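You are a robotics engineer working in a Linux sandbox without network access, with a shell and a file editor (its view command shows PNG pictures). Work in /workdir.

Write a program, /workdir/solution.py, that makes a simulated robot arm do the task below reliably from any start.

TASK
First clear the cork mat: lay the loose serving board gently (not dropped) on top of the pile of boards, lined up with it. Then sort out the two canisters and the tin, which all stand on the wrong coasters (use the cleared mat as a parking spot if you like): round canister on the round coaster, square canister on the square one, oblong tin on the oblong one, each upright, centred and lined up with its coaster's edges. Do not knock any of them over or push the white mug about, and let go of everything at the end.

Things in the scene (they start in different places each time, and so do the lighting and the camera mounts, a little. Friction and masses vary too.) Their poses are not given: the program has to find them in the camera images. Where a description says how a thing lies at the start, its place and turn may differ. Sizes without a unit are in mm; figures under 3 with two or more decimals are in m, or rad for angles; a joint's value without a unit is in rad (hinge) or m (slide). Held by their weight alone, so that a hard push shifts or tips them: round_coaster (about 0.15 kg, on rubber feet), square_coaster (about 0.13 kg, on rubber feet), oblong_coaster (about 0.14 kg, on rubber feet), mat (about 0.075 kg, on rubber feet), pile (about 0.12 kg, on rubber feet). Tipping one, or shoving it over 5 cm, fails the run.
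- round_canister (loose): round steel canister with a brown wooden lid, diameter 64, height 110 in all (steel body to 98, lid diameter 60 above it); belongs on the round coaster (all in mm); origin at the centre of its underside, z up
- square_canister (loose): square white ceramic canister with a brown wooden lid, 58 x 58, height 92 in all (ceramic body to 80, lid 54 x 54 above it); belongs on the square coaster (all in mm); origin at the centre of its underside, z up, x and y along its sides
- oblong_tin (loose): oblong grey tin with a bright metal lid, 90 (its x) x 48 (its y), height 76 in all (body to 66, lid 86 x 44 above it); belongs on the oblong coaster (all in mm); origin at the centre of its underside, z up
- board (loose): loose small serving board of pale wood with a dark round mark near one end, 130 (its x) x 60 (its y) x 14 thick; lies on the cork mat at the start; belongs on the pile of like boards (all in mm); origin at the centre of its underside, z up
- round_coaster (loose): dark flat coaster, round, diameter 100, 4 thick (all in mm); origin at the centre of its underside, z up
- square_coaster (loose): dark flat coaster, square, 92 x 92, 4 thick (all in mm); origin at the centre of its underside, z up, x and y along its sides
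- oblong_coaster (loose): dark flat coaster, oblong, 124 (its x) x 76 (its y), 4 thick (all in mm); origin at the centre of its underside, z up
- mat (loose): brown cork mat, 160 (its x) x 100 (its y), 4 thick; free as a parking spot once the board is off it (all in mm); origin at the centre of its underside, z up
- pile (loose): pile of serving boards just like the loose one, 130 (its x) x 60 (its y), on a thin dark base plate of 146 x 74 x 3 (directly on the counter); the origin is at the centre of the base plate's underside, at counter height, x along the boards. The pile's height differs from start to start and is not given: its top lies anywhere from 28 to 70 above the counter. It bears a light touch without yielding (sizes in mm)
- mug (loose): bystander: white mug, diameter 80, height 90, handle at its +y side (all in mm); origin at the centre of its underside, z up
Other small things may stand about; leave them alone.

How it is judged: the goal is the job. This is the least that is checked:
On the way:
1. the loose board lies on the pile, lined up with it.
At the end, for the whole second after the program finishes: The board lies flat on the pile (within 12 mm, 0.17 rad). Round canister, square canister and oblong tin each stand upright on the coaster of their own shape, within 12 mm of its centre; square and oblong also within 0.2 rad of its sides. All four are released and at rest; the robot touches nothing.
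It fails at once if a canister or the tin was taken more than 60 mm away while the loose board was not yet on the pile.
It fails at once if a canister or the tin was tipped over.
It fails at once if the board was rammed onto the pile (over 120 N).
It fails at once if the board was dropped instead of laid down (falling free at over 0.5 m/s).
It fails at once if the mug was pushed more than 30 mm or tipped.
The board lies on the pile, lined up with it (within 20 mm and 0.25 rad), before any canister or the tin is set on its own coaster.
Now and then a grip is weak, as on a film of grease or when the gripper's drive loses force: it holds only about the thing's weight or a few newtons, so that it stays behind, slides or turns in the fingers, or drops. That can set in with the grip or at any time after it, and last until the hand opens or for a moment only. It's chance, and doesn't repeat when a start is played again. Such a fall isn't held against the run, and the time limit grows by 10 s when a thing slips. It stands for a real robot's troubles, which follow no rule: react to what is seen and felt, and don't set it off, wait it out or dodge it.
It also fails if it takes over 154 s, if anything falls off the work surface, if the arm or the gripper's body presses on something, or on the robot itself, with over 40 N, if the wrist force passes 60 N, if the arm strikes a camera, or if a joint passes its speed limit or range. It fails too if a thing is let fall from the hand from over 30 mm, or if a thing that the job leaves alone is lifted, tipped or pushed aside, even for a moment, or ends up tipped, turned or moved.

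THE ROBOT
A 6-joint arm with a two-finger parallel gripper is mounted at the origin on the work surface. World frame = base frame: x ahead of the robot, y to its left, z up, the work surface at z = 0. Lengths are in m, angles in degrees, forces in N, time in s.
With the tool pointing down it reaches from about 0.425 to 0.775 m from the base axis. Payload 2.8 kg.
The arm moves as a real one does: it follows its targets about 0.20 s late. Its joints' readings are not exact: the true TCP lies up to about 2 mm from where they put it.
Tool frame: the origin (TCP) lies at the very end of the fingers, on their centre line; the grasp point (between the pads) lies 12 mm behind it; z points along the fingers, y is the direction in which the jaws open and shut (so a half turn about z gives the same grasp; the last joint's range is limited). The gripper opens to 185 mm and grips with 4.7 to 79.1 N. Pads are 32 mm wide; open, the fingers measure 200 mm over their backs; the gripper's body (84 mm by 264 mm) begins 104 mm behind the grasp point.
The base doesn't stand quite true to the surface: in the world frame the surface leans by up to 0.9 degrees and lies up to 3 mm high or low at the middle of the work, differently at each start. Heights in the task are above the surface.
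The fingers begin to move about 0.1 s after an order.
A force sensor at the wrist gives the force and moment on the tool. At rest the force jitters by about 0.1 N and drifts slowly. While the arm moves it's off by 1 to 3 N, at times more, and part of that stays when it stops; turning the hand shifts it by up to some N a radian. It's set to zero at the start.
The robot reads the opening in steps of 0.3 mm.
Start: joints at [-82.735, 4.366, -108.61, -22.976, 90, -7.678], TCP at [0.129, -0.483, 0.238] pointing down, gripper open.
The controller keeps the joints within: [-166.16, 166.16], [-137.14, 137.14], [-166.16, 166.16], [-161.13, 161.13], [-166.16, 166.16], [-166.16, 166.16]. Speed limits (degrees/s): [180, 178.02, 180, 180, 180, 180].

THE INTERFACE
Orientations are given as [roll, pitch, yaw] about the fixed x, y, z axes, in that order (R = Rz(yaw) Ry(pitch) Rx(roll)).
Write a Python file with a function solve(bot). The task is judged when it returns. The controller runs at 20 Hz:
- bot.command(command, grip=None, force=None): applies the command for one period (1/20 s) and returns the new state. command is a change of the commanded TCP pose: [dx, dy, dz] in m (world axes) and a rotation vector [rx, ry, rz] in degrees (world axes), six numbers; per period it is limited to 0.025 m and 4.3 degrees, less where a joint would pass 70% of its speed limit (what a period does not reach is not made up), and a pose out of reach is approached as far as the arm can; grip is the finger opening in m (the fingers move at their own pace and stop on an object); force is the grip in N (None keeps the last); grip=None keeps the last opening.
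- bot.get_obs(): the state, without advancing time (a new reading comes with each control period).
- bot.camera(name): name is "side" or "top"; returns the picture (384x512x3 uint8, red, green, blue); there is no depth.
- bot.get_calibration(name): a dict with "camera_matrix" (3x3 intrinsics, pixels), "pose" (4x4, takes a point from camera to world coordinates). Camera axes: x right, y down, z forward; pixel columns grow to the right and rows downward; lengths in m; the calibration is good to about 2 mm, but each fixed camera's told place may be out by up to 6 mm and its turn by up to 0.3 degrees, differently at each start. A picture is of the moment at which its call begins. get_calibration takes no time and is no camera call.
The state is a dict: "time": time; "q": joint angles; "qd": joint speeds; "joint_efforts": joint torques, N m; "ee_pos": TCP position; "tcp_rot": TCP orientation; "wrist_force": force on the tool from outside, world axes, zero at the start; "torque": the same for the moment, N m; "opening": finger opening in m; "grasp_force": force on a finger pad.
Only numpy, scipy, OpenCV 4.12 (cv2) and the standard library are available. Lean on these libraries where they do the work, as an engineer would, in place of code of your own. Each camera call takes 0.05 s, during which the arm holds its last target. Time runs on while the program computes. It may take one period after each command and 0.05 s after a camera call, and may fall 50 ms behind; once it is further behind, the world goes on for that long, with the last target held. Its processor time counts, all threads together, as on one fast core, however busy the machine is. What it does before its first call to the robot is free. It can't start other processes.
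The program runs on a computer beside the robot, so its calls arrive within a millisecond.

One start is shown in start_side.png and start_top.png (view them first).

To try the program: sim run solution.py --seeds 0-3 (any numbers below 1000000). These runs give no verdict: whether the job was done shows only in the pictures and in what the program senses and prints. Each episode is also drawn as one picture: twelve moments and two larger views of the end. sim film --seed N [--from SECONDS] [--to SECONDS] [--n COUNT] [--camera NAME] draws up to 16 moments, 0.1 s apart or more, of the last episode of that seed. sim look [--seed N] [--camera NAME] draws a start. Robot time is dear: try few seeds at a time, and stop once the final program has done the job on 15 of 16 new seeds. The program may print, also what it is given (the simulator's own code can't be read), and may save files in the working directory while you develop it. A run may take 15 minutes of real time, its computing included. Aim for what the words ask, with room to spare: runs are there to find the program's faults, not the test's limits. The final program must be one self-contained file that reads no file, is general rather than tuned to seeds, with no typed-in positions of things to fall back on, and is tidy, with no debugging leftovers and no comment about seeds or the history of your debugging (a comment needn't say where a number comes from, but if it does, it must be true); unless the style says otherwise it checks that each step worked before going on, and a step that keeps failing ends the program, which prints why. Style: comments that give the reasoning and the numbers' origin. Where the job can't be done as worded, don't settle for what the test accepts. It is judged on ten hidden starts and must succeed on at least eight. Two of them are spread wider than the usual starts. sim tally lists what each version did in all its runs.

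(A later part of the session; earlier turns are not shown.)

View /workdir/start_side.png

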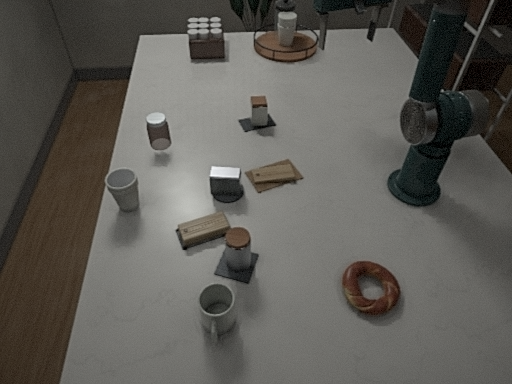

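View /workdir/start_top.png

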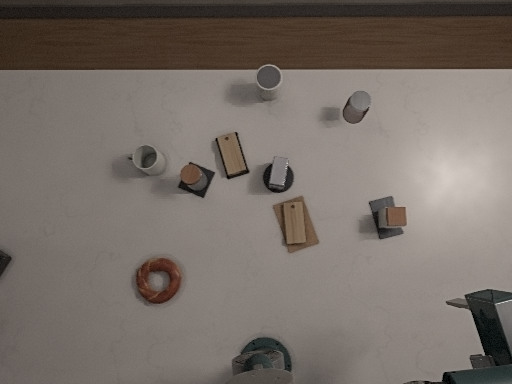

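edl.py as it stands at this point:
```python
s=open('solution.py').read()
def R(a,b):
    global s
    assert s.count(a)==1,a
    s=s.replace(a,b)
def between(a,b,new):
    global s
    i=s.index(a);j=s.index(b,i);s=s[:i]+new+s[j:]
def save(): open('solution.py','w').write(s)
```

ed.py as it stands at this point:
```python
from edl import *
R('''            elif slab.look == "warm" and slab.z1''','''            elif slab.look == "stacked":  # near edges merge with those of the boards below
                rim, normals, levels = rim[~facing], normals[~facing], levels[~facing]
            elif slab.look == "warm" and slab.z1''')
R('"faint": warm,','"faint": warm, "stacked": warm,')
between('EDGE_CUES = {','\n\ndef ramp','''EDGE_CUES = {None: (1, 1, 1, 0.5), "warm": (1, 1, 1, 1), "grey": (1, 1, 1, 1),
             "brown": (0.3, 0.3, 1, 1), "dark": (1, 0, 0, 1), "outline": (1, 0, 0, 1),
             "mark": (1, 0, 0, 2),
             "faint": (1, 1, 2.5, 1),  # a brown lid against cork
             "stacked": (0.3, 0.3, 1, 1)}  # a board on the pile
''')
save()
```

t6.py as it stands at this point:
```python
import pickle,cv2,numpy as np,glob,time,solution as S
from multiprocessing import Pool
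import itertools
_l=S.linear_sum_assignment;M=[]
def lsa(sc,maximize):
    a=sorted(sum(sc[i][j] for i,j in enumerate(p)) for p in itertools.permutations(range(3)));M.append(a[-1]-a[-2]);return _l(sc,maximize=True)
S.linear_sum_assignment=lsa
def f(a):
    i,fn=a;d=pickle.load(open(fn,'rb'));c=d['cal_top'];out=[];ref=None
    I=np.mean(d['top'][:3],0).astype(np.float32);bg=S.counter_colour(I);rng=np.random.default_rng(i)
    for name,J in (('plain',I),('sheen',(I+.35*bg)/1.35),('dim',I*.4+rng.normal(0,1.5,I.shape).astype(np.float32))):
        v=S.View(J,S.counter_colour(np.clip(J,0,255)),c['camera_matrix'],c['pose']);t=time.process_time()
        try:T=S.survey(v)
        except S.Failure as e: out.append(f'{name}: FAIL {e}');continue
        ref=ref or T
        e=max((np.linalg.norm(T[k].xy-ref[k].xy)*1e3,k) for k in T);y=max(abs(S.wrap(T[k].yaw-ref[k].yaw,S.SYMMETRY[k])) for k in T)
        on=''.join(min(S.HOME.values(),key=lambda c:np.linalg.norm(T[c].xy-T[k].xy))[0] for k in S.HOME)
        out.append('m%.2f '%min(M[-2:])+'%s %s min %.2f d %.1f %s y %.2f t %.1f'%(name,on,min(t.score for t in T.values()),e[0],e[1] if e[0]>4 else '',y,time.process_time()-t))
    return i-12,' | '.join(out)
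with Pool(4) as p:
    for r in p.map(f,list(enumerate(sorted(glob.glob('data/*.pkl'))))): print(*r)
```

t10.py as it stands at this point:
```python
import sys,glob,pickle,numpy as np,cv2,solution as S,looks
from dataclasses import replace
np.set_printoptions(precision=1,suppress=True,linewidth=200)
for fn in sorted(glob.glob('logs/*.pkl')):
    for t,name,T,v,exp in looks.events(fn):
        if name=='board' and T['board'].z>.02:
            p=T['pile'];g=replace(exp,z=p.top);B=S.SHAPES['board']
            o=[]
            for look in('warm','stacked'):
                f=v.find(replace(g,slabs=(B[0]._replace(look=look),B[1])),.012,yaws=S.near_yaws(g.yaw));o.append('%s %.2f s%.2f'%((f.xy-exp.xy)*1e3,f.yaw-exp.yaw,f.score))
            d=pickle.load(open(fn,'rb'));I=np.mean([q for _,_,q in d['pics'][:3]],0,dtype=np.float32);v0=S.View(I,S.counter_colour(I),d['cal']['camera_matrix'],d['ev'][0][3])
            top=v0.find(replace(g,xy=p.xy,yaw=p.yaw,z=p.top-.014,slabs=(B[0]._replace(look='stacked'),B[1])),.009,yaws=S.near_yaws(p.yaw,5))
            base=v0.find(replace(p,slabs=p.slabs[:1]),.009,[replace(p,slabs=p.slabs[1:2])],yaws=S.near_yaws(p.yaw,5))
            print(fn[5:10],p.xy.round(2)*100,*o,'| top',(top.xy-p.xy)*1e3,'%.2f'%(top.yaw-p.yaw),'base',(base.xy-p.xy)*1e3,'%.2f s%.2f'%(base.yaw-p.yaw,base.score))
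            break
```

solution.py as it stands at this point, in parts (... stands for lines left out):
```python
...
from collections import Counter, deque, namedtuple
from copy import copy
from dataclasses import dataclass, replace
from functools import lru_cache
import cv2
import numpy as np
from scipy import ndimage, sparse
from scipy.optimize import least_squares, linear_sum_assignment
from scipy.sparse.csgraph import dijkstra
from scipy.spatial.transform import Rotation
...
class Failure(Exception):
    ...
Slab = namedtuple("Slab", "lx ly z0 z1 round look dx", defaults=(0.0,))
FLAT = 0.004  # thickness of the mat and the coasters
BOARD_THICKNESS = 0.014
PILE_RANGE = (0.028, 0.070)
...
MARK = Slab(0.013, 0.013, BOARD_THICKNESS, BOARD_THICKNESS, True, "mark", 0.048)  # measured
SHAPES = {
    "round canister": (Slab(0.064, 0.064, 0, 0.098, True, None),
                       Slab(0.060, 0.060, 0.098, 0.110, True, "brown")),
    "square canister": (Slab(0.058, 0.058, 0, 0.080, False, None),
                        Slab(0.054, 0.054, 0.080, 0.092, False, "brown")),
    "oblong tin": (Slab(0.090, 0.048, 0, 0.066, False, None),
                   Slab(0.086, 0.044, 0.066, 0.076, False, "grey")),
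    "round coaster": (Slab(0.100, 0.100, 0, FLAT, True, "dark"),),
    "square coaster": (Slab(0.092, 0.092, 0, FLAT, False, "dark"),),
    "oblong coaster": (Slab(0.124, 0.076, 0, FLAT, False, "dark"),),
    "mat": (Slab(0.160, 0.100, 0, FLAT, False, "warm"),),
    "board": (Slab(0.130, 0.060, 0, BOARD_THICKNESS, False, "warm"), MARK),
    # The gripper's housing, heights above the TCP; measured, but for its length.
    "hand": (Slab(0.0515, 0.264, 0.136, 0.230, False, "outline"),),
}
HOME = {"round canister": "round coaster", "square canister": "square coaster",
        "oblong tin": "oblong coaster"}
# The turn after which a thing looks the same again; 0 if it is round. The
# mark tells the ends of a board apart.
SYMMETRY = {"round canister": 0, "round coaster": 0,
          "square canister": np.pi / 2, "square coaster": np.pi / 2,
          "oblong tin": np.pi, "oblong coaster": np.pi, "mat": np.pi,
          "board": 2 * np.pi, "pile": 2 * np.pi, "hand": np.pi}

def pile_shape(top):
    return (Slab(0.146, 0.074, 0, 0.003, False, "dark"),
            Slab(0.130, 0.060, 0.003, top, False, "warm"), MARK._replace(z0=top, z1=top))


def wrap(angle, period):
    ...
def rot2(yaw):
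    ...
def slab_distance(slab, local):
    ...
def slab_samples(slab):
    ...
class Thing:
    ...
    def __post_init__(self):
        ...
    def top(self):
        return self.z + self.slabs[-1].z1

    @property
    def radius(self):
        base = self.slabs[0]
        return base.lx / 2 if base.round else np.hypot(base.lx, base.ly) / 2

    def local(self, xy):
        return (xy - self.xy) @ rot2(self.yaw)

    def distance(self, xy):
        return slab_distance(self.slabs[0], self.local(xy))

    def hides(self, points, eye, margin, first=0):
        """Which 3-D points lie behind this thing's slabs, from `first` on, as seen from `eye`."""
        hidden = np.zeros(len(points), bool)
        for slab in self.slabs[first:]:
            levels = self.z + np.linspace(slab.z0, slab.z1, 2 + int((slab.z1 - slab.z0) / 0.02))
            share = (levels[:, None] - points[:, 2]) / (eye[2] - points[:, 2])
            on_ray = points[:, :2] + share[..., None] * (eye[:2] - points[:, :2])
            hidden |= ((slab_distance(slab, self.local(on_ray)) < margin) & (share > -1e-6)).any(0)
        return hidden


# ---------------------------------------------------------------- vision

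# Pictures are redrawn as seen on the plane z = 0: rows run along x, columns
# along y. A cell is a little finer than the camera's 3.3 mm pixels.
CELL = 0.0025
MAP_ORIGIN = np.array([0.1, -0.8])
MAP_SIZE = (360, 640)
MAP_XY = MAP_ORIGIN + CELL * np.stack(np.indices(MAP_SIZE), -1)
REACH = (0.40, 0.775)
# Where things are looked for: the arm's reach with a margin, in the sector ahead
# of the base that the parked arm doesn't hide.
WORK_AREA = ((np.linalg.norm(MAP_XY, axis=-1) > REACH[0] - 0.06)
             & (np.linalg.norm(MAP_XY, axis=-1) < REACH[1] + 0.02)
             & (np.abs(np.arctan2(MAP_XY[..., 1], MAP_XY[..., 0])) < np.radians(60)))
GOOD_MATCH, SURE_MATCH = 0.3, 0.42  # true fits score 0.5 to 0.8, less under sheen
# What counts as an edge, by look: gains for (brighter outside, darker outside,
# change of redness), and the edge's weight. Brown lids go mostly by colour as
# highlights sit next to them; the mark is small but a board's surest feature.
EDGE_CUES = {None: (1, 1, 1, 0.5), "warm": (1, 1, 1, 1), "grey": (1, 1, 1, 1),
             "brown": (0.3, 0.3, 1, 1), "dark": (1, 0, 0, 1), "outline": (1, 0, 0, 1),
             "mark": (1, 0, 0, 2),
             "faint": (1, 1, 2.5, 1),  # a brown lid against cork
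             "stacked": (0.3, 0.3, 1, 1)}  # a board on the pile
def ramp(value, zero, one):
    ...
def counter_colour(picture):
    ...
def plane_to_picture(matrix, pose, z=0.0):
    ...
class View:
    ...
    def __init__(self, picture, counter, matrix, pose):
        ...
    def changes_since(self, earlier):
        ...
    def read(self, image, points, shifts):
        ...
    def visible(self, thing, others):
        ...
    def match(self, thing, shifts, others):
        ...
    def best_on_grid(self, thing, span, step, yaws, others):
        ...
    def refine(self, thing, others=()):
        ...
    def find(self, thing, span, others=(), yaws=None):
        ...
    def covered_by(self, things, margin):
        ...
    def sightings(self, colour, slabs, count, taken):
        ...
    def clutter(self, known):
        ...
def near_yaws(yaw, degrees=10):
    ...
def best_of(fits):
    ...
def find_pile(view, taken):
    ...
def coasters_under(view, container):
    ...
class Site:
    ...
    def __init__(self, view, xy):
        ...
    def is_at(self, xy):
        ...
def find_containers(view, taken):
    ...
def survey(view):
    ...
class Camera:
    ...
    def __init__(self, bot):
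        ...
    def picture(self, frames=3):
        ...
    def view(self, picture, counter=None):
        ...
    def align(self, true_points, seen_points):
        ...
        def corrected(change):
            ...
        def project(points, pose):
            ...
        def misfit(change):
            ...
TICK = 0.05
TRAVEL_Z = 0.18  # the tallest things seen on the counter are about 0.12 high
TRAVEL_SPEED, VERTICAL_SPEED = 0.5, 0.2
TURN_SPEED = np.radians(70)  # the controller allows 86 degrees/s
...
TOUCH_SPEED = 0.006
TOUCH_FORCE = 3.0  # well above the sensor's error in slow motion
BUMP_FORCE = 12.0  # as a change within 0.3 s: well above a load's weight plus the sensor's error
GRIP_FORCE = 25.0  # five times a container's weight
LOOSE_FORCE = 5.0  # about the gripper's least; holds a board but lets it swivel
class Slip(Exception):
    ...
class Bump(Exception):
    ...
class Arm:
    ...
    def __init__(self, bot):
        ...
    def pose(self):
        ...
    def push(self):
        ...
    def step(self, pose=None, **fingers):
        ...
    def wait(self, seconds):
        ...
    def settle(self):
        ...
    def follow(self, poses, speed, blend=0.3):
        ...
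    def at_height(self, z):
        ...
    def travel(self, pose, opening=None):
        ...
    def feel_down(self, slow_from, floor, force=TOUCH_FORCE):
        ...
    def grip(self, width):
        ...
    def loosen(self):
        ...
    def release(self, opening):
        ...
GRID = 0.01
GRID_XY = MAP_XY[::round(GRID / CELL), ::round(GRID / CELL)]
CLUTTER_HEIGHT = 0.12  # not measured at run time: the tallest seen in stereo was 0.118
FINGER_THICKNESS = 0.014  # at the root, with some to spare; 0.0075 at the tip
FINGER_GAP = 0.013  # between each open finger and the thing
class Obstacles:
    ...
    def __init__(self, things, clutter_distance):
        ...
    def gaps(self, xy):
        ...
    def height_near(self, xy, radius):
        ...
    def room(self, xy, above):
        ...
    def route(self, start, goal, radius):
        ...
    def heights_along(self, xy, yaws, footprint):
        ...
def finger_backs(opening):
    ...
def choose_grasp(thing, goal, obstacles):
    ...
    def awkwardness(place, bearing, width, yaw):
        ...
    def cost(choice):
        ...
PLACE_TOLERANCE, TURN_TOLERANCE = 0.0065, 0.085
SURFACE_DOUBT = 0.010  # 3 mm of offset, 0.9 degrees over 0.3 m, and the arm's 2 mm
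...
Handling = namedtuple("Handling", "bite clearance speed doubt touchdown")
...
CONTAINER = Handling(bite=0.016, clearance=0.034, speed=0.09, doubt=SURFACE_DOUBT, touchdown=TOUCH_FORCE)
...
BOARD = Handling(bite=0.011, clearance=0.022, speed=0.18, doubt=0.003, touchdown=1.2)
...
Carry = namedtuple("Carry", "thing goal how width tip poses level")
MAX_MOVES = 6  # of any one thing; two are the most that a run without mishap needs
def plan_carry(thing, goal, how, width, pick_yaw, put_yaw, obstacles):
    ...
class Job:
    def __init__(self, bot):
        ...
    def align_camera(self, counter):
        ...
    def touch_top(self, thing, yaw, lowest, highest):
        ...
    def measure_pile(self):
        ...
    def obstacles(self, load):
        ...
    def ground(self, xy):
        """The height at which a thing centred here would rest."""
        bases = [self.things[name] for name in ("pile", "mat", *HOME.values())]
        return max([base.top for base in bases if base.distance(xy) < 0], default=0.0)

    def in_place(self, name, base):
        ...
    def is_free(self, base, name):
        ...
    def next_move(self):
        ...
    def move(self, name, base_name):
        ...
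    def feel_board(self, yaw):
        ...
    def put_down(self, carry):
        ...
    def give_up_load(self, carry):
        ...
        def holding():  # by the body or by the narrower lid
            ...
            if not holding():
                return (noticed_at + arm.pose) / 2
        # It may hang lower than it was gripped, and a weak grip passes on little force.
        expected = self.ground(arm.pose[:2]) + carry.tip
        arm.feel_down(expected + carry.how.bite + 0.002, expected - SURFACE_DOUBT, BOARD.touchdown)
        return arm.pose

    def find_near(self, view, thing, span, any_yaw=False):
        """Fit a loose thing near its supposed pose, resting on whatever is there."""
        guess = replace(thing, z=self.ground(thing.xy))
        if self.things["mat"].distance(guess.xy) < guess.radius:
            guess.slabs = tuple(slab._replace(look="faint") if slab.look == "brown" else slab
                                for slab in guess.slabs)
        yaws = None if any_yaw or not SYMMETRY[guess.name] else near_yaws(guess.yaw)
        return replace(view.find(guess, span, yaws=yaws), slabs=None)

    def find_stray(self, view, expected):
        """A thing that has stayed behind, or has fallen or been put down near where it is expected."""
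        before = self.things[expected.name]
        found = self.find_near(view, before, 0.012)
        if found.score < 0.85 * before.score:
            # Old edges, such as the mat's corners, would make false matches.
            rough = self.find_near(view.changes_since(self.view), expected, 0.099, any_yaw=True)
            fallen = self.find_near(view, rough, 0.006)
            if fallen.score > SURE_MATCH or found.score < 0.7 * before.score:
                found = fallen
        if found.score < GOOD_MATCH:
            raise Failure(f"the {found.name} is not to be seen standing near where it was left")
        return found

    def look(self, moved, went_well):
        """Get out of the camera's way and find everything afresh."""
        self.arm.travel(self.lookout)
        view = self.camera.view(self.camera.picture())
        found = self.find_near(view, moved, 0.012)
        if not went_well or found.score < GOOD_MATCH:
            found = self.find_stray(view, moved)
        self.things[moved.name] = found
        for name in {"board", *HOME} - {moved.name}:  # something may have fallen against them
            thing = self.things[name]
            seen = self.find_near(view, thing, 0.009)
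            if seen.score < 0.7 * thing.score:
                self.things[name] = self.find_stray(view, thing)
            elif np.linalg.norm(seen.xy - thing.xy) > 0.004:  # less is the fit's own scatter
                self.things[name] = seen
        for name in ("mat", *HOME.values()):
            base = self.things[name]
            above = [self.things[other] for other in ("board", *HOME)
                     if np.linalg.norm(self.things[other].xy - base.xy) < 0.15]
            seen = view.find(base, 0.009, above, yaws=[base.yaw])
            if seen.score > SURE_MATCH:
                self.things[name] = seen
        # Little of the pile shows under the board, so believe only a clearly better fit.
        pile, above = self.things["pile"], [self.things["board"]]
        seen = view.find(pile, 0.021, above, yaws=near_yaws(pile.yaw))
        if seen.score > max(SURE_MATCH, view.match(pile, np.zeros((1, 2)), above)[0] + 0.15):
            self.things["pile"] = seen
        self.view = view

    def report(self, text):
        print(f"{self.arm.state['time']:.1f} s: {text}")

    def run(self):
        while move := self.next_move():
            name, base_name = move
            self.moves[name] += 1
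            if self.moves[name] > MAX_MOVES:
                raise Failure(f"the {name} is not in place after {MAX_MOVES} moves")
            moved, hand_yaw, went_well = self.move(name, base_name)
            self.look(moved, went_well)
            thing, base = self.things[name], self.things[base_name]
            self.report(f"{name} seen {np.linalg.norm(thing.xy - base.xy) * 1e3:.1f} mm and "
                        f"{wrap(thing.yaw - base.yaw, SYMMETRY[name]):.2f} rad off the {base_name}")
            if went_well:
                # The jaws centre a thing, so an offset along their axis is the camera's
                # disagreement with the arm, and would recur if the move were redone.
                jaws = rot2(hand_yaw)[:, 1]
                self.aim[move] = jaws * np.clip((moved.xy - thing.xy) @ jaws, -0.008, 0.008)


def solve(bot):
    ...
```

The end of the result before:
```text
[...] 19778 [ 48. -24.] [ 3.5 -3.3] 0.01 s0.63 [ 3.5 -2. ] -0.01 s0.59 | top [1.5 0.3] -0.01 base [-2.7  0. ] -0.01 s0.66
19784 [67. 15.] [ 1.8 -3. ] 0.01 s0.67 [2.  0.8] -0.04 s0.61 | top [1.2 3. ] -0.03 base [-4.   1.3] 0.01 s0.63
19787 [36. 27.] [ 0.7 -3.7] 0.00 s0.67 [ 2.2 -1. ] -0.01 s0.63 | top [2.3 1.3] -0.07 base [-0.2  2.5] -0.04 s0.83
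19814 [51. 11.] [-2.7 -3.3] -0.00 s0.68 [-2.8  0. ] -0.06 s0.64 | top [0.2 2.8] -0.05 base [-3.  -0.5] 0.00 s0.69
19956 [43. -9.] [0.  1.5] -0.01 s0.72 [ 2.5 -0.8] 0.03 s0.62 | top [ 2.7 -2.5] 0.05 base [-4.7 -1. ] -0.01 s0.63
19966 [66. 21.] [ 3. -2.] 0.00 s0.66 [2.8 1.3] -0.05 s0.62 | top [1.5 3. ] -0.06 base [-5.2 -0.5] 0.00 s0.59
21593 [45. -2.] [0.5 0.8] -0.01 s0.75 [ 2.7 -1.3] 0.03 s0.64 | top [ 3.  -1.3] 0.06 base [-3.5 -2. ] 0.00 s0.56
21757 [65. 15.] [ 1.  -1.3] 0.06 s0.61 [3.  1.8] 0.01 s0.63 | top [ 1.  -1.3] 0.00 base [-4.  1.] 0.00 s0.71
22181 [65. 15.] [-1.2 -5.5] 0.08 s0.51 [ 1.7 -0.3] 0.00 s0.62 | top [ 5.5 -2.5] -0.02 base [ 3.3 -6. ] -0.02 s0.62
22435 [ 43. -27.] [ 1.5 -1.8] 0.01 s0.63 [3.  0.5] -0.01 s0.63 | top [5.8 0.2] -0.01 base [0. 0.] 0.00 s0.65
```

```bash
cd /workdir; cat > t10.py <<'E'
import sys,glob,pickle,numpy as np,cv2,solution as S,looks
from dataclasses import replace
np.set_printoptions(precision=1,suppress=True,linewidth=200,sign=' ')
for fn in sorted(glob.glob('logs/*.pkl')):
    for t,name,T,v,exp in looks.events(fn):
        if name=='board' and T['board'].z>.02:
            p=T['pile'];g=replace(exp,z=p.top);B=S.SHAPES['board']
            o=[]
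            for look,w in(('warm',2),('warm',6),('stacked',2)):
                S.EDGE_CUES['mark']=(1,0,0,w)
                G=replace(g,slabs=(B[0]._replace(look=look),B[1]))
                f=v.best_on_grid(G,.009,.0005,[g.yaw],())[0];h=v.find(G,.012,yaws=S.near_yaws(g.yaw));o.append('%s +%.2f %.2f'%((f.xy-exp.xy)*1e3,h.score-f.score,h.yaw-g.yaw))
            d=pickle.load(open(fn,'rb'));I=np.mean([q for _,_,q in d['pics'][:3]],0,dtype=np.float32);v0=S.View(I,S.counter_colour(I),d['cal']['camera_matrix'],d['ev'][0][3])
            S.EDGE_CUES['mark']=(1,0,0,2);p=v0.find(p,.009,yaws=S.near_yaws(p.yaw,5))
            base=v0.find(replace(p,slabs=(p.slabs[0]._replace(look='outline'),)),.009,[replace(p,slabs=p.slabs[1:2])],yaws=[p.yaw])
            S.EDGE_CUES['mark']=(1,0,0,6)
            full=v0.find(replace(p,slabs=(p.slabs[0]._replace(look='outline'),)+p.slabs[1:]),.009,yaws=S.near_yaws(p.yaw,5))
            print(fn[5:10],*o,'| base',(base.xy-p.xy)*1e3,'%.2f'%(base.yaw-p.yaw),'full',(full.xy-p.xy)*1e3,'%.2f'%(full.yaw-p.yaw))
            break
E
python3 t10.py
```

```text
18896 [ 0.5  0.5] +-0.00 0.01 [ 1.   0.5] +-0.00 0.00 [ 1.   0.5] +0.01 0.06 | base [ 0.  -0.3] -0.01 full [ 1.8 -0.5] 0.00
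18987 [-0.5 -4.5] +0.02 0.03 [-0.5 -3.5] +0.03 0.03 [-1.  -1.5] +0.00 -0.01 | base [ 1.2  0. ] 0.00 full [ 1.  -0.3] 0.00
19366 [-2.  -4.5] +0.02 0.02 [-2.  -3.5] +0.03 0.03 [-2.  -1.5] +0.00 -0.01 | base [ 1.2  0. ] 0.00 full [ 1.  -0.3] 0.00
19387 [ 1.  -1.5] +0.00 0.01 [ 1.5 -1.5] +0.00 0.01 [ 1.5 -0.5] +0.00 -0.01 | base [ 0.2  0. ] 0.00 full [ 1.  -0.8] 0.00
19388 [ 0.5  0. ] +0.00 0.00 [ 1.  0.] +0.00 0.00 [ 1.   0.5] +0.01 0.06 | base [ 0.  -0.3] -0.01 full [ 1.8 -0.5] 0.00
19397 [ 1. -4.] +0.00 0.01 [ 1.5 -3.5] +0.01 0.02 [ 2.  -2.5] +0.00 -0.01 | base [ 0.7  1.5] 0.00 full [ 1.   0.3] 0.01
19778 [ 3.5 -3.5] +0.00 0.01 [ 4. -3.] +0.00 0.01 [ 3.5 -2.5] +0.00 -0.01 | base [-0.5 -0.3] 0.00 full [ 1.  -0.3] 0.00
19784 [ 2. -3.] +0.00 0.01 [ 2.5 -2.5] +0.00 0.01 [ 2. -1.] +0.01 -0.04 | base [ 0.   2.5] -0.01 full [ 1.   0.3] 0.00
19787 [ 0.5 -3.5] +0.00 0.00 [ 1.5 -3. ] +0.01 0.01 [ 2.  -1.5] +0.00 -0.01 | base [-0.5  2.5] 0.00 full [ 0.3  0.3] 0.00
19814 [-2.5 -3.5] +0.00 -0.00 [-1.5 -3. ] +0.00 -0.00 [-1.5 -3. ] +0.03 -0.06 | base [ 1.   1.3] 0.00 full [ 1.2  0.8] 0.00
19956 [ 0.  1.] +0.00 -0.01 [ 2.  1.] +0.00 0.00 [ 2.5  0.5] +0.01 0.03 | base [ 0.8 -0.8] 0.00 full [ 1.  0.] 0.00
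19966 [ 3. -2.] +0.00 0.00 [ 3.5 -1.5] +0.00 0.01 [ 3.5 -1. ] +0.01 -0.05 | base [-1.2  0.8] 0.00 full [ 1.2  0.5] -0.01
21593 [ 0.5  0.5] +0.00 -0.01 [ 1.5  0.5] +0.00 -0.01 [ 2.   0.5] +0.01 0.03 | base [ 0.2 -0.3] 0.00 full [ 1.2  0.8] 0.00
21757 [ 2.  1.] +0.03 0.06 [ 2.5  1. ] +0.02 0.08 [ 3.  2.] +0.00 0.01 | base [ 0.5 -0.5] 0.01 full [ 1.2 -0.5] -0.01
22181 [ 0.5 -0.5] +0.05 0.08 [ 1.5  0. ] +0.03 0.10 [ 1.5  0. ] +0.00 0.00 | base [ 0.5 -0.5] 0.01 full [ 1.  -0.5] -0.00
22435 [ 1.5 -1.5] +0.00 0.01 [ 2.5 -0.5] +0.01 0.03 [ 3.  0.] +0.00 -0.01 | base [-1.  0.] -0.01 full [ 0.5 -0.2] 0.00
```

```bash
cd /workdir; cat > ed.py <<'E'
from edl import *
R('Slab(0.146, 0.074, 0, 0.003, False, "dark")','Slab(0.146, 0.074, 0, 0.003, False, "outline")')
between('    def find_near','    def report','''    def find_near(self, view, thing, span, any_yaw=False):
        """Fit a loose thing near its supposed pose, resting on whatever is there."""
        guess = replace(thing, z=self.ground(thing.xy))
        stacked = guess.name == "board" and guess.z > FLAT
        if stacked:
            guess = guess.restyled("warm", "stacked")
        elif self.things["mat"].distance(guess.xy) < guess.radius:
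            guess = guess.restyled("brown", "faint")
        found = view.find(guess, span, yaws=None if any_yaw or not SYMMETRY[guess.name] else near_yaws(guess.yaw))
        if stacked:
            # Its few clear edges leave the yaw loose by 0.06 rad, so the supposed
            # yaw stands unless the picture clearly says otherwise.
            unturned = view.best_on_grid(replace(found, yaw=guess.yaw), 0.006, 0.0005, [guess.yaw], ())[0]
            found = unturned if unturned.score > found.score - 0.05 else found
        return replace(found, slabs=None)

    def find_stray(self, view, expected):
        """A thing that has stayed behind, or has fallen or been put down near where it is expected."""
        before = self.things[expected.name]
        found = self.find_near(view, before, 0.012)
        if found.score < 0.85 * before.score:
            # Old edges, such as the mat's corners, would make false matches. Drops
            # land within about 15 mm, so a place farther off must fit clearly better.
            changes = view.changes_since(self.view)
            near, far = (self.find_near(view, self.find_near(changes, expected, span, any_yaw=True), 0.006)
                         for span in (0.03, 0.099))
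            fallen = far if far.score > near.score + 0.1 else near
            if fallen.score > SURE_MATCH or found.score < 0.7 * before.score:
                found = fallen
        if found.score < FAINT_MATCH:
            raise Failure(f"the {found.name} is not to be seen standing near where it was left")
        return found

    def look(self, moved, went_well):
        """Get out of the camera's way and find everything afresh."""
        self.arm.travel(self.lookout)
        view = self.camera.view(self.camera.picture())
        found = self.find_near(view, moved, 0.012)
        if not went_well or found.score < GOOD_MATCH:
            found = self.find_stray(view, moved)
        self.things[moved.name] = found
        for name in LOOSE:
            if name != moved.name:  # something may have fallen against it
                thing = self.things[name]
                seen = self.find_near(view, thing, 0.009)
                if seen.score < 0.7 * thing.score:
                    self.things[name] = self.find_stray(view, thing)
                elif np.linalg.norm(seen.xy - thing.xy) > 0.004:  # less is the fit's own scatter
                    self.things[name] = seen
        for name in BASES:
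            base = self.things[name]
            above = [self.things[other] for other in LOOSE
                     if np.linalg.norm(self.things[other].xy - base.xy) < 0.15]
            if name == "pile" and base.distance(self.things["board"].xy) < 0.04:
                continue  # too little of it shows
            seen = view.find(base, 0.015, above, yaws=near_yaws(base.yaw, 5))
            if seen.score > SURE_MATCH:
                self.things[name] = seen
        self.view = view

''')
R('''# The turn after which''','''LOOSE, BASES = ("board", *HOME), ("pile", "mat", *HOME.values())
# The turn after which''')
R('''        bases = [self.things[name] for name in ("pile", "mat", *HOME.values())]
        return max([base.top for base in bases if base.distance(xy) < 0], default=0.0)''','''        return max([self.things[name].top for name in BASES if self.things[name].distance(xy) < 0], default=0.0)''')
R('''    def local(self, xy):''','''    def restyled(self, old, new):
        """A copy whose slabs of one look have another."""
        return replace(self, slabs=tuple(slab._replace(look=new) if slab.look == old else slab
                                         for slab in self.slabs))

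    def local(self, xy):''')
R('GOOD_MATCH, SURE_MATCH = 0.3, 0.42  # true fits score 0.5 to 0.8, less under sheen','''# True fits score 0.5 to 0.8, but 0.4 under sheen and 0.35 for the tin on the bare counter.
FAINT_MATCH, GOOD_MATCH, SURE_MATCH = 0.25, 0.3, 0.42''')
R('''disagreement with the arm, and would recur if the move were redone.
                jaws = rot2(hand_yaw)[:, 1]
                self.aim[move] = jaws * np.clip((moved.xy - thing.xy) @ jaws, -0.008, 0.008)''','''disagreement with the arm, and would recur if the move were redone.
                # Only half is believed, as one fit's scatter is in it too.
                jaws = rot2(hand_yaw)[:, 1]
                self.aim[move] = jaws * np.clip((moved.xy - thing.xy) @ jaws / 2, -0.005, 0.005)''')
save()
E
python3 ed.py; OPENBLAS_NUM_THREADS=1 python3 t6.py > t6.out; grep -c FAIL t6.out; grep -o ' sor ' t6.out | wc -l; grep -oE 'd [0-9.]+ [a-z]+ ?[a-z]* y [0-9.]+' t6.out; grep -oE 'y [0-9.]+' t6.out | sort | tail -3; awk 'length>110' solution.py; python3 -m pyflakes solution.py; sed -n '/^class Camera/,$p' solution.py
```

```text
0
156
d 4.9 oblong tin y 0.01
d 4.4 oblong tin y 0.01
d 6.5 square canister y 0.07
y 0.07
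y 0.07
y 0.08
        detail = np.abs(cv2.GaussianBlur(self.rgb, (0, 0), 0.7) - cv2.GaussianBlur(self.rgb, (0, 0), 2)).max(2)
        return max([self.things[name].top for name in BASES if self.things[name].distance(xy) < 0], default=0.0)
        found = view.find(guess, span, yaws=None if any_yaw or not SYMMETRY[guess.name] else near_yaws(guess.yaw))
class Camera:
    """The top camera, whose told pose can be corrected from sightings of the hand."""

    def __init__(self, bot):
        self.bot = bot
        calibration = bot.get_calibration("top")
        self.matrix = np.array(calibration["camera_matrix"])
        self.pose = np.array(calibration["pose"])

    def picture(self, frames=3):
        """The mean of a few frames, to quieten the sensor's noise."""
        return np.mean([self.bot.camera("top") for _ in range(frames)], 0, dtype=np.float32)

    def view(self, picture, counter=None):
        counter = counter_colour(picture) if counter is None else counter
        return View(picture, counter, self.matrix, self.pose)

    def align(self, true_points, seen_points):
        """Correct the pose so that points seen at `seen_points` come out at `true_points`."""
        def corrected(change):
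            pose = self.pose.copy()
            pose[:3, 3] += change[:3]
            pose[:3, :3] = Rotation.from_rotvec(change[3:]).as_matrix() @ pose[:3, :3]
            return pose

        def project(points, pose):
            rays = (np.array(points) - pose[:3, 3]) @ pose[:3, :3]
            return (rays @ self.matrix.T)[:, :2] / rays[:, 2:]

        # A few points don't fix six unknowns, so stay near the told pose: the
        # spreads are half the stated bounds, 6 mm and 0.3 degrees.
        spread = np.repeat([0.003, np.radians(0.15)], 3)
        pixels, pixel_noise = project(seen_points, self.pose), 0.4

        def misfit(change):
            return np.r_[(project(true_points, corrected(change)) - pixels).ravel() / pixel_noise,
                         change / spread]

        self.pose = corrected(least_squares(misfit, np.zeros(6), x_scale=spread).x)


# ---------------------------------------------------------------- arm

TICK = 0.05
TRAVEL_Z = 0.18  # the tallest things seen on the counter are about 0.12 high
TRAVEL_SPEED, VERTICAL_SPEED = 0.5, 0.2
TURN_SPEED = np.radians(70)  # the controller allows 86 degrees/s
# Contact is stiff, about 20 N/mm, and the arm is 0.2 s late: a touch at
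# 10 mm/s came close to the wrist's 60 N, so touch slower and back off at once.
TOUCH_SPEED = 0.006
TOUCH_FORCE = 3.0  # well above the sensor's error in slow motion
BUMP_FORCE = 12.0  # as a change within 0.3 s: well above a load's weight plus the sensor's error
GRIP_FORCE = 25.0  # five times a container's weight
LOOSE_FORCE = 5.0  # about the gripper's least; holds a board but lets it swivel


class Slip(Exception):
    """The grip on the load is failing or gone."""


class Bump(Exception):
    """The hand or its load met something on the way."""


class Arm:
    """Moves the downward-pointing hand. A pose is (x, y, z, yaw)."""

    def __init__(self, bot):
        self.bot = bot
        self.state = bot.get_obs()
        self.target = np.r_[self.state["ee_pos"], np.radians(self.state["tcp_rot"][2])]
        self.rest_force = np.array(self.state["wrist_force"])
        self.held_width = None  # the opening on the load while one is held

    @property
    def pose(self):
        yaw = self.target[3] + wrap(np.radians(self.state["tcp_rot"][2]) - self.target[3], 2 * np.pi)
        return np.r_[self.state["ee_pos"], yaw]

    @property
    def push(self):
        """The change in wrist force since the arm last rested; this cancels drift and load."""
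        return self.state["wrist_force"] - self.rest_force

    def step(self, pose=None, **fingers):
        change = np.zeros(4) if pose is None else pose - self.target
        self.state = self.bot.command([*change[:3], 0, 0, np.degrees(change[3])], **fingers)
        self.target = self.target + change
        if self.held_width is not None:
            if self.state["opening"] < self.held_width - 0.002:
                raise Slip("it slid in the fingers")
            if self.state["grasp_force"] < 0.7 * GRIP_FORCE:
                raise Slip("the grip lost its force")

    def wait(self, seconds):
        for _ in range(round(seconds / TICK)):
            self.step()

    def settle(self):
        """Wait until the arm is still, then take up its sag and zero the force."""
        self.wait(0.2)
        for _ in range(20):
            before = self.pose
            self.step()
            if np.abs((self.pose - before) * [1, 1, 1, 0.1]).max() < 0.0003:
                break
        self.target = self.pose
        self.rest_force = np.array(self.state["wrist_force"])

    def follow(self, poses, speed, blend=0.3):
        """Run through the poses; averaging over `blend` seconds eases starts, stops and corners."""
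        path = np.vstack([self.target, poses])
        legs = np.abs(np.diff(path, axis=0))
        times = np.r_[0, np.cumsum(np.max([np.linalg.norm(legs[:, :3], axis=1) / speed,
                                           legs[:, 2] / VERTICAL_SPEED,
                                           legs[:, 3] / TURN_SPEED], axis=0) + 1e-6)]
        ticks = np.arange(TICK, times[-1] + blend + TICK, TICK)
        windows = ticks[:, None] - np.arange(0, blend + 1e-6, TICK)
        recent = deque([self.push], maxlen=7)
        for pose in np.transpose([np.interp(windows, times, axis).mean(1) for axis in path.T]):
            self.step(pose)
            recent.append(self.push)
            if np.linalg.norm(recent[-1] - recent[0]) > BUMP_FORCE:
                self.step(self.pose + [0, 0, 0.003, 0])  # take back the target's lead
                raise Bump("the hand met something")

    def at_height(self, z):
        return np.r_[self.target[:2], z, self.target[3]]

    def travel(self, pose, opening=None):
        """Go up, round the base above everything, and down to the pose."""
        self.step(grip=opening)
        start, goal = (np.array([np.hypot(*p[:2]), np.arctan2(p[1], p[0]), max(p[2], TRAVEL_Z), p[3]])
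                       for p in (self.target, pose))
        radius, bearing, z, yaw = np.linspace(start, goal, 20).T
        arc = np.c_[radius * np.cos(bearing), radius * np.sin(bearing), z, yaw]
        self.follow(np.vstack([arc, pose]), TRAVEL_SPEED, blend=0.4)
        self.settle()
        if np.linalg.norm(self.pose[:3] - pose[:3]) > 0.008:
            raise Failure(f"the arm cannot reach {np.round(pose[:3], 3)}")

    def feel_down(self, slow_from, floor, force=TOUCH_FORCE):
        """Lower until contact and stop there. Returns the height, or None if nothing was met.

        A `force` under TOUCH_FORCE counts only once the arm is slow enough to feel it.
        """
        while self.target[2] > floor:
            speed = np.clip(3 * (self.target[2] - slow_from), TOUCH_SPEED, 0.05)
            self.step(self.at_height(self.target[2] - speed * TICK))
            if self.push[2] > (force if self.pose[2] < slow_from + 0.002 else TOUCH_FORCE):
                height = self.pose[2]
                self.step(self.at_height(height + 0.0005))  # the target had run ahead
                return height
        return None

    def grip(self, width):
        """Close on a thing of this width, and from then on watch the grip."""
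        self.step(grip=0.0, force=GRIP_FORCE)
        self.wait(0.2)
        for _ in range(20):
            before = self.state["opening"]
            self.step()
            if abs(self.state["opening"] - before) < 0.0002 and self.state["grasp_force"] > 0.8 * GRIP_FORCE:
                break
        self.held_width = self.state["opening"]
        if abs(self.held_width - width) > 0.006:
            raise Slip(f"the fingers closed to {self.held_width * 1e3:.0f} mm, not {width * 1e3:.0f}")
        self.step()

    def loosen(self):
        self.held_width = None
        self.step(force=LOOSE_FORCE)

    def release(self, opening):
        self.held_width = None
        self.step(grip=opening, force=GRIP_FORCE)
        for _ in range(30):
            self.step()
            if self.state["opening"] > opening - 0.004:
                break
        self.rest_force = np.array(self.state["wrist_force"])


# ---------------------------------------------------------------- routes

GRID = 0.01
GRID_XY = MAP_XY[::round(GRID / CELL), ::round(GRID / CELL)]
CLUTTER_HEIGHT = 0.12  # not measured at run time: the tallest seen in stereo was 0.118
FINGER_THICKNESS = 0.014  # at the root, with some to spare; 0.0075 at the tip
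FINGER_GAP = 0.013  # between each open finger and the thing


class Obstacles:
    """What stands on the counter, as far as it matters to a load and the fingers."""

    def __init__(self, things, clutter_distance):
        self.things = things
        self.clutter_distance = clutter_distance

    def gaps(self, xy):
        """(Distance of the points from it, its height) for each obstacle."""
        cells = np.moveaxis((xy - MAP_ORIGIN) / CELL, -1, 0)
        clutter = ndimage.map_coordinates(self.clutter_distance, cells, order=1, mode="nearest")
        return [(clutter, CLUTTER_HEIGHT)] + [(thing.distance(xy), thing.top) for thing in self.things]

    def height_near(self, xy, radius):
        """The height of the tallest obstacle within `radius` of each point."""
        return np.max([np.where(gap < radius, top, FLAT) for gap, top in self.gaps(xy)], axis=0)

    def room(self, xy, above):
        """The distance of each point from the nearest obstacle higher than `above`."""
        return np.min([gap for gap, top in self.gaps(xy) if top > above], axis=0)

    def route(self, start, goal, radius):
        """A way, as points (x, y), for a load of this radius.

        It goes round things rather than over them where it can: a load that
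        slips then falls only a little, on to the flat, and stays upright.
        """
        reach = np.linalg.norm(GRID_XY, axis=-1)
        cost = (1 + 80 * (self.height_near(GRID_XY, radius + 0.017) - FLAT)
                + ramp(self.room(GRID_XY, 0.02), radius + 0.05, radius)
                + 1000 * np.abs(reach - np.clip(reach, REACH[0], REACH[1] - 0.03))).ravel()
        index = np.arange(reach.size).reshape(reach.shape)
        pairs = [(index[1:], index[:-1], 1), (index[:, 1:], index[:, :-1], 1),
                 (index[1:, 1:], index[:-1, :-1], 2 ** 0.5), (index[1:, :-1], index[:-1, 1:], 2 ** 0.5)]
        tail, head, weight = np.hstack([[a.ravel(), b.ravel(), length * (cost[a] + cost[b]).ravel()]
                                        for a, b, length in pairs])
        graph = sparse.csr_matrix((weight, (tail.astype(int), head.astype(int))), (reach.size,) * 2)
        first, last = (np.linalg.norm(GRID_XY - xy, axis=-1).argmin() for xy in (start, goal))
        onward = dijkstra(graph, directed=False, indices=last, return_predecessors=True)[1]
        cells = [first]
        while cells[-1] != last:
            cells.append(onward[cells[-1]])
        xy = np.vstack([start, GRID_XY.reshape(-1, 2)[cells[1:-1]], goal])
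        xy = ndimage.gaussian_filter1d(xy, 1.5, axis=0, mode="nearest")
        xy[0], xy[-1] = start, goal
        return xy

    def heights_along(self, xy, yaws, footprint):
        """The height that a load with this footprint must clear at each point of a route."""
        swept = np.array([point + footprint @ rot2(yaw).T for point, yaw in zip(xy, yaws)])
        heights = self.height_near(swept, 0.012).max(1)
        # Be up 30 mm of way early, as the arm rounds corners, and climb at a slope of 2.
        along = np.r_[0, np.cumsum(np.linalg.norm(np.diff(xy, axis=0), axis=1))]
        apart = np.maximum(np.abs(along[:, None] - along) - 0.03, 0)
        return (heights - 2 * apart).max(1)


def finger_backs(opening):
    """Points on the backs of the 32 mm wide fingers, in the hand's frame."""
    back = opening / 2 + FINGER_THICKNESS
    return np.array([[x, y] for x in (-0.016, 0, 0.016) for y in (-back, back)])


def choose_grasp(thing, goal, obstacles):
    """(Width gripped, hand's yaw at pick-up, at put-down): most room first, then least turning."""
    base, symmetry = thing.slabs[0], SYMMETRY[thing.name]
    bearings = [np.arctan2(place.xy[1], place.xy[0]) for place in (thing, goal)]
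    if symmetry:
        grasps = [(base.lx if quarter % 2 else base.ly, thing.yaw + quarter * np.pi / 2)
                  for quarter in range(-8, 9)]
        turns = wrap(goal.yaw - thing.yaw, symmetry) + symmetry * np.array([-1, 0, 1])
    else:
        grasps = [(base.ly, bearings[0] + np.radians(degrees)) for degrees in range(-90, 91, 15)]
        turns = bearings[1] - bearings[0] + np.radians([-45, 0, 45])

    def awkwardness(place, bearing, width, yaw):
        twist = abs(yaw - bearing)
        if twist > np.radians(145):  # the last joint ends at 166 degrees and is offset by up to 11
            return np.inf
        fingers = place.xy + finger_backs(width + 2 * FINGER_GAP) @ rot2(yaw).T
        room = obstacles.room(fingers, place.z + FLAT + 0.001).min()
        return twist + 300 * max(0.02 - room, 0)

    def cost(choice):
        width, pick, put = choice
        return (awkwardness(thing, bearings[0], width, pick) + awkwardness(goal, bearings[1], width, put)
                + abs(put - pick) + 4 * (width > base.ly))  # lengthwise only if the sides are blocked

    return min(((width, pick, pick + turn) for width, pick in grasps for turn in turns), key=cost)


# ---------------------------------------------------------------- the job

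# A placement is redone if it looks worse than about half of what is allowed (12 mm, 0.17 rad).
PLACE_TOLERANCE, TURN_TOLERANCE = 0.0065, 0.085
SURFACE_DOUBT = 0.010  # 3 mm of offset, 0.9 degrees over 0.3 m, and the arm's 2 mm

# bite: how far the fingertips reach below the top of the body; clearance and speed: of
# the carry; doubt: about the height at which it will touch down; touchdown: the force for that.
Handling = namedtuple("Handling", "bite clearance speed doubt touchdown")
# The lid is 4 mm narrower than the body, so with a shallow bite a container that
# slides or stays behind shows in the opening. The clearance lets it leave the
# fingers (bite and lid) before it lands, so the hand cannot drag it over. It is
# carried slowly because at 0.18 m/s a dropped one topples as it lands.
CONTAINER = Handling(bite=0.016, clearance=0.034, speed=0.09, doubt=SURFACE_DOUBT, touchdown=TOUCH_FORCE)
# The board's bite keeps the fingertips 3 mm above what it lies on. Its height and the
# pile's are touched. Twice its weight is all the force that a weak grip passes on.
BOARD = Handling(bite=0.011, clearance=0.022, speed=0.18, doubt=0.003, touchdown=1.2)

# A planned carry. tip: the fingertips' height above the load's underside;
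# poses: the hand's way; level: where along it the load could be put down.
Carry = namedtuple("Carry", "thing goal how width tip poses level")
MAX_MOVES = 6  # of any one thing; two are the most that a run without mishap needs


def plan_carry(thing, goal, how, width, pick_yaw, put_yaw, obstacles):
    rim, _, inside = slab_samples(thing.slabs[0])
    footprint = np.vstack([np.vstack([rim, inside]) @ rot2(thing.yaw - pick_yaw).T, finger_backs(width)])
    route = obstacles.route(thing.xy, goal.xy, np.linalg.norm(footprint, axis=1).max())
    yaws = np.linspace(pick_yaw, put_yaw, len(route))
    heights = obstacles.heights_along(route, yaws, footprint)
    heights[0] = max(heights[0], thing.z)
    tip = thing.slabs[0].z1 - how.bite
    poses = np.vstack([np.c_[route, heights, yaws], np.r_[goal.xy, goal.z, put_yaw]])
    level = poses[:, 2] <= FLAT
    level[[0, -1]] = True
    return Carry(thing, goal, how, width, tip, poses + [0, 0, tip + how.clearance, 0], level)


class Job:
    def __init__(self, bot):
        self.arm = Arm(bot)
        self.camera = Camera(bot)
        self.lookout = self.arm.pose  # from the start pose the arm hides none of the work
        self.moves = Counter()
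        self.aim = {}  # by (thing, base): a correction learnt from a placement that was off
        picture = self.camera.picture()
        self.align_camera(counter_colour(picture))
        self.view = self.camera.view(picture)
        self.things = survey(self.view)
        clutter = self.view.clutter(self.things.values())
        self.clutter_distance = CELL * ndimage.distance_transform_edt(~clutter)
        self.measure_pile()

    def align_camera(self, counter):
        """Show the hand to the camera at three spots across the work area."""
        true_points, seen_points = [], []
        for radius, degrees in ((0.52, -27), (0.60, 0), (0.52, 27)):
            bearing = np.radians(degrees)
            self.arm.travel(np.r_[radius * rot2(bearing)[:, 0], TRAVEL_Z, bearing])
            x, y, z, yaw = self.arm.pose
            view = self.camera.view(self.camera.picture(1), counter)
            hand = view.find(Thing("hand", np.array([x, y]), yaw, z), 0.018, yaws=[yaw])
            if hand.score > GOOD_MATCH:  # the arm hides a third of the outline
                true_points.append([x, y, hand.top])
                seen_points.append([*hand.xy, hand.top])
        if not true_points:
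            raise Failure("the top camera does not see the hand where the arm says it is")
        self.camera.align(true_points, seen_points)

    def touch_top(self, thing, yaw, lowest, highest):
        """Measure the height of a thing's top with the closed fingertips."""
        self.arm.travel(np.r_[thing.xy, highest + SURFACE_DOUBT + 0.008, yaw], opening=0.0)
        height = self.arm.feel_down(highest + SURFACE_DOUBT, lowest - SURFACE_DOUBT - 0.005)
        if height is None:
            raise Failure(f"the {thing.name} is not where it was seen")
        self.arm.step(self.arm.at_height(height + 0.008))
        self.arm.wait(0.25)
        return height

    def measure_pile(self):
        """Touch the pile; its true height also sharpens its place in the picture."""
        pile = self.things["pile"]
        top = self.touch_top(pile, np.arctan2(pile.xy[1], pile.xy[0]), *PILE_RANGE)
        self.things["pile"] = self.view.find(replace(pile, slabs=pile_shape(top)), 0.009,
                                             yaws=near_yaws(pile.yaw))

    def obstacles(self, load):
        return Obstacles([thing for name, thing in self.things.items() if name != load],
                         self.clutter_distance)

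    def ground(self, xy):
        """The height at which a thing centred here would rest."""
        return max([self.things[name].top for name in BASES if self.things[name].distance(xy) < 0], default=0.0)

    def in_place(self, name, base):
        thing, base = self.things[name], self.things[base]
        return (np.linalg.norm(thing.xy - base.xy) < PLACE_TOLERANCE
                and abs(wrap(thing.yaw - base.yaw, SYMMETRY[name])) < TURN_TOLERANCE)

    def is_free(self, base, name):
        """Whether the container can go on this base with no other in its way."""
        spot, radius = self.things[base].xy, self.things[name].radius
        return all(self.things[other].distance(spot) > radius for other in HOME if other != name)

    def next_move(self):
        """(Thing, what it should go on), or None when all is in place."""
        if not self.in_place("board", "pile"):
            return "board", "pile"
        astray = [name for name in HOME if not self.in_place(name, HOME[name])]
        for name in astray:
            if self.is_free(HOME[name], name):
                return name, HOME[name]
        if not astray:
            return None
        # They block each other in a ring. Park the tin if that helps: it is the
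        # lowest, and its lid stands out against the cork, which brown ones don't.
        for name in sorted(astray, key=lambda name: name != "oblong tin"):
            in_the_way = any(self.things[name].distance(self.things[HOME[other]].xy)
                             <= self.things[other].radius for other in astray if other != name)
            if in_the_way and self.is_free("mat", name):
                return name, "mat"
        raise Failure("every coaster that is needed is blocked, and so is the mat")

    def move(self, name, base_name):
        """Carry a thing to the middle of a base.

        Returns where it should now be, the hand's yaw there, and whether all went well.
        """
        arm, thing, base = self.arm, self.things[name], self.things[base_name]
        goal = replace(thing, xy=base.xy + self.aim.get((name, base_name), 0), yaw=base.yaw, z=base.top)
        if base_name == "mat":  # any yaw will do, so make half of the turn it needs anyway
            goal.yaw = thing.yaw + wrap(self.things[HOME[name]].yaw - thing.yaw, SYMMETRY[name]) / 2
        obstacles = self.obstacles(name)
        width, pick_yaw, put_yaw = choose_grasp(thing, goal, obstacles)
        opening = width + 2 * FINGER_GAP
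        if name == "board":
            thing, how = self.feel_board(pick_yaw)
            arm.release(opening)
        else:
            how = CONTAINER
            arm.travel(np.r_[thing.xy, thing.top + 0.018, pick_yaw], opening)
        carry = plan_carry(thing, goal, how, width, pick_yaw, put_yaw, obstacles)
        try:
            arm.follow([np.r_[thing.xy, thing.z + carry.tip, pick_yaw]], 0.045)
            arm.settle()
            arm.grip(width)
            arm.follow(carry.poses[:1], 0.08)
            arm.follow(carry.poses, how.speed)
            self.put_down(carry)
            left_at, went_well = arm.pose, True
        except (Slip, Bump) as trouble:
            self.report(f"{name}: {trouble}")
            left_at, went_well = self.give_up_load(carry), False
        arm.release(opening)
        return replace(thing, xy=left_at[:2], yaw=thing.yaw + left_at[3] - pick_yaw), left_at[3], went_well

    def feel_board(self, yaw):
        """Touch the board, which is too thin to grip by sight alone. Returns it and its handling."""
        board, pile = self.things["board"], self.things["pile"]
        # After a fall it may lean on the pile, with one end far below its middle.
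        rim = slab_samples(board.slabs[0])[0] @ rot2(board.yaw).T + board.xy
        highest = pile.top + BOARD_THICKNESS if pile.distance(rim).min() < 0 else board.top
        z = self.touch_top(board, yaw, BOARD_THICKNESS, highest) - BOARD_THICKNESS
        sag = z - board.z
        if sag < SURFACE_DOUBT:
            return replace(board, z=z), BOARD
        return replace(board, z=z), BOARD._replace(clearance=BOARD.clearance + sag + SURFACE_DOUBT,
                                                   touchdown=TOUCH_FORCE)

    def put_down(self, carry):
        arm, how = self.arm, carry.how
        arm.settle()
        arm.step(carry.poses[-1])
        if how.clearance > BOARD.clearance and carry.thing.name == "board":
            arm.loosen()  # it is held askew, and must swing level as it touches down
        expected = carry.goal.z + carry.tip
        if arm.feel_down(expected + how.doubt, expected - 1.5 * how.doubt - 0.002, how.touchdown) is None:
            # The hand is lower than the base can be, so the load is down and sliding in the fingers.
            self.report(f"{carry.thing.name}: no touchdown felt")
        arm.wait(0.15)

    def give_up_load(self, carry):
        """Stop, and put down what is still in the hand at the nearest level spot of the way.

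        Returns the hand's pose when it last had the load.
        """
        arm, poses = self.arm, carry.poses
        arm.held_width = None
        noticed_at = arm.pose

        def holding():  # by the body or by the narrower lid
            return abs(arm.state["opening"] - carry.width) < 0.008

        arm.settle()
        grasped_at = np.r_[carry.thing.xy, carry.thing.z + carry.tip]
        if not holding() or np.linalg.norm(arm.pose[:3] - grasped_at) < 0.003:
            return noticed_at  # it has fallen, or was never lifted
        gaps = np.linalg.norm(poses[:, :2] - arm.pose[:2], axis=1)
        here, last = gaps.argmin(), len(poses) - 1
        spot = last if gaps[last] < 0.03 else min(np.flatnonzero(carry.level), key=lambda i: abs(i - here))
        if spot != here or spot == last:
            arm.follow(poses[np.linspace(here, spot, 1 + abs(spot - here), dtype=int)], CONTAINER.speed)
            arm.settle()
            if not holding():
                return (noticed_at + arm.pose) / 2
        # It may hang lower than it was gripped, and a weak grip passes on little force.
        expected = self.ground(arm.pose[:2]) + carry.tip
        arm.feel_down(expected + carry.how.bite + 0.002, expected - SURFACE_DOUBT, BOARD.touchdown)
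        return arm.pose

    def find_near(self, view, thing, span, any_yaw=False):
        """Fit a loose thing near its supposed pose, resting on whatever is there."""
        guess = replace(thing, z=self.ground(thing.xy))
        stacked = guess.name == "board" and guess.z > FLAT
        if stacked:
            guess = guess.restyled("warm", "stacked")
        elif self.things["mat"].distance(guess.xy) < guess.radius:
            guess = guess.restyled("brown", "faint")
        found = view.find(guess, span, yaws=None if any_yaw or not SYMMETRY[guess.name] else near_yaws(guess.yaw))
        if stacked:
            # Its few clear edges leave the yaw loose by 0.06 rad, so the supposed
            # yaw stands unless the picture clearly says otherwise.
            unturned = view.best_on_grid(replace(found, yaw=guess.yaw), 0.006, 0.0005, [guess.yaw], ())[0]
            found = unturned if unturned.score > found.score - 0.05 else found
        return replace(found, slabs=None)

    def find_stray(self, view, expected):
        """A thing that has stayed behind, or has fallen or been put down near where it is expected."""
        before = self.things[expected.name]
        found = self.find_near(view, before, 0.012)
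        if found.score < 0.85 * before.score:
            # Old edges, such as the mat's corners, would make false matches. Drops
            # land within about 15 mm, so a place farther off must fit clearly better.
            changes = view.changes_since(self.view)
            near, far = (self.find_near(view, self.find_near(changes, expected, span, any_yaw=True), 0.006)
                         for span in (0.03, 0.099))
            fallen = far if far.score > near.score + 0.1 else near
            if fallen.score > SURE_MATCH or found.score < 0.7 * before.score:
                found = fallen
        if found.score < FAINT_MATCH:
            raise Failure(f"the {found.name} is not to be seen standing near where it was left")
        return found

    def look(self, moved, went_well):
        """Get out of the camera's way and find everything afresh."""
        self.arm.travel(self.lookout)
        view = self.camera.view(self.camera.picture())
        found = self.find_near(view, moved, 0.012)
        if not went_well or found.score < GOOD_MATCH:
            found = self.find_stray(view, moved)
        self.things[moved.name] = found
        for name in LOOSE:
            if name != moved.name:  # something may have fallen against it
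                thing = self.things[name]
                seen = self.find_near(view, thing, 0.009)
                if seen.score < 0.7 * thing.score:
                    self.things[name] = self.find_stray(view, thing)
                elif np.linalg.norm(seen.xy - thing.xy) > 0.004:  # less is the fit's own scatter
                    self.things[name] = seen
        for name in BASES:
            base = self.things[name]
            above = [self.things[other] for other in LOOSE
                     if np.linalg.norm(self.things[other].xy - base.xy) < 0.15]
            if name == "pile" and base.distance(self.things["board"].xy) < 0.04:
                continue  # too little of it shows
            seen = view.find(base, 0.015, above, yaws=near_yaws(base.yaw, 5))
            if seen.score > SURE_MATCH:
                self.things[name] = seen
        self.view = view

    def report(self, text):
        print(f"{self.arm.state['time']:.1f} s: {text}")

    def run(self):
        while move := self.next_move():
            name, base_name = move
            self.moves[name] += 1
            if self.moves[name] > MAX_MOVES:
                raise Failure(f"the {name} is not in place after {MAX_MOVES} moves")
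            moved, hand_yaw, went_well = self.move(name, base_name)
            self.look(moved, went_well)
            thing, base = self.things[name], self.things[base_name]
            self.report(f"{name} seen {np.linalg.norm(thing.xy - base.xy) * 1e3:.1f} mm and "
                        f"{wrap(thing.yaw - base.yaw, SYMMETRY[name]):.2f} rad off the {base_name}")
            if went_well:
                # The jaws centre a thing, so an offset along their axis is the camera's
                # disagreement with the arm, and would recur if the move were redone.
                # Only half is believed, as one fit's scatter is in it too.
                jaws = rot2(hand_yaw)[:, 1]
                self.aim[move] = jaws * np.clip((moved.xy - thing.xy) @ jaws / 2, -0.005, 0.005)


def solve(bot):
    try:
        Job(bot).run()
        print("done: all four things were seen in place")
    except (Failure, Bump) as reason:
        print(f"stopped: {reason}")
```

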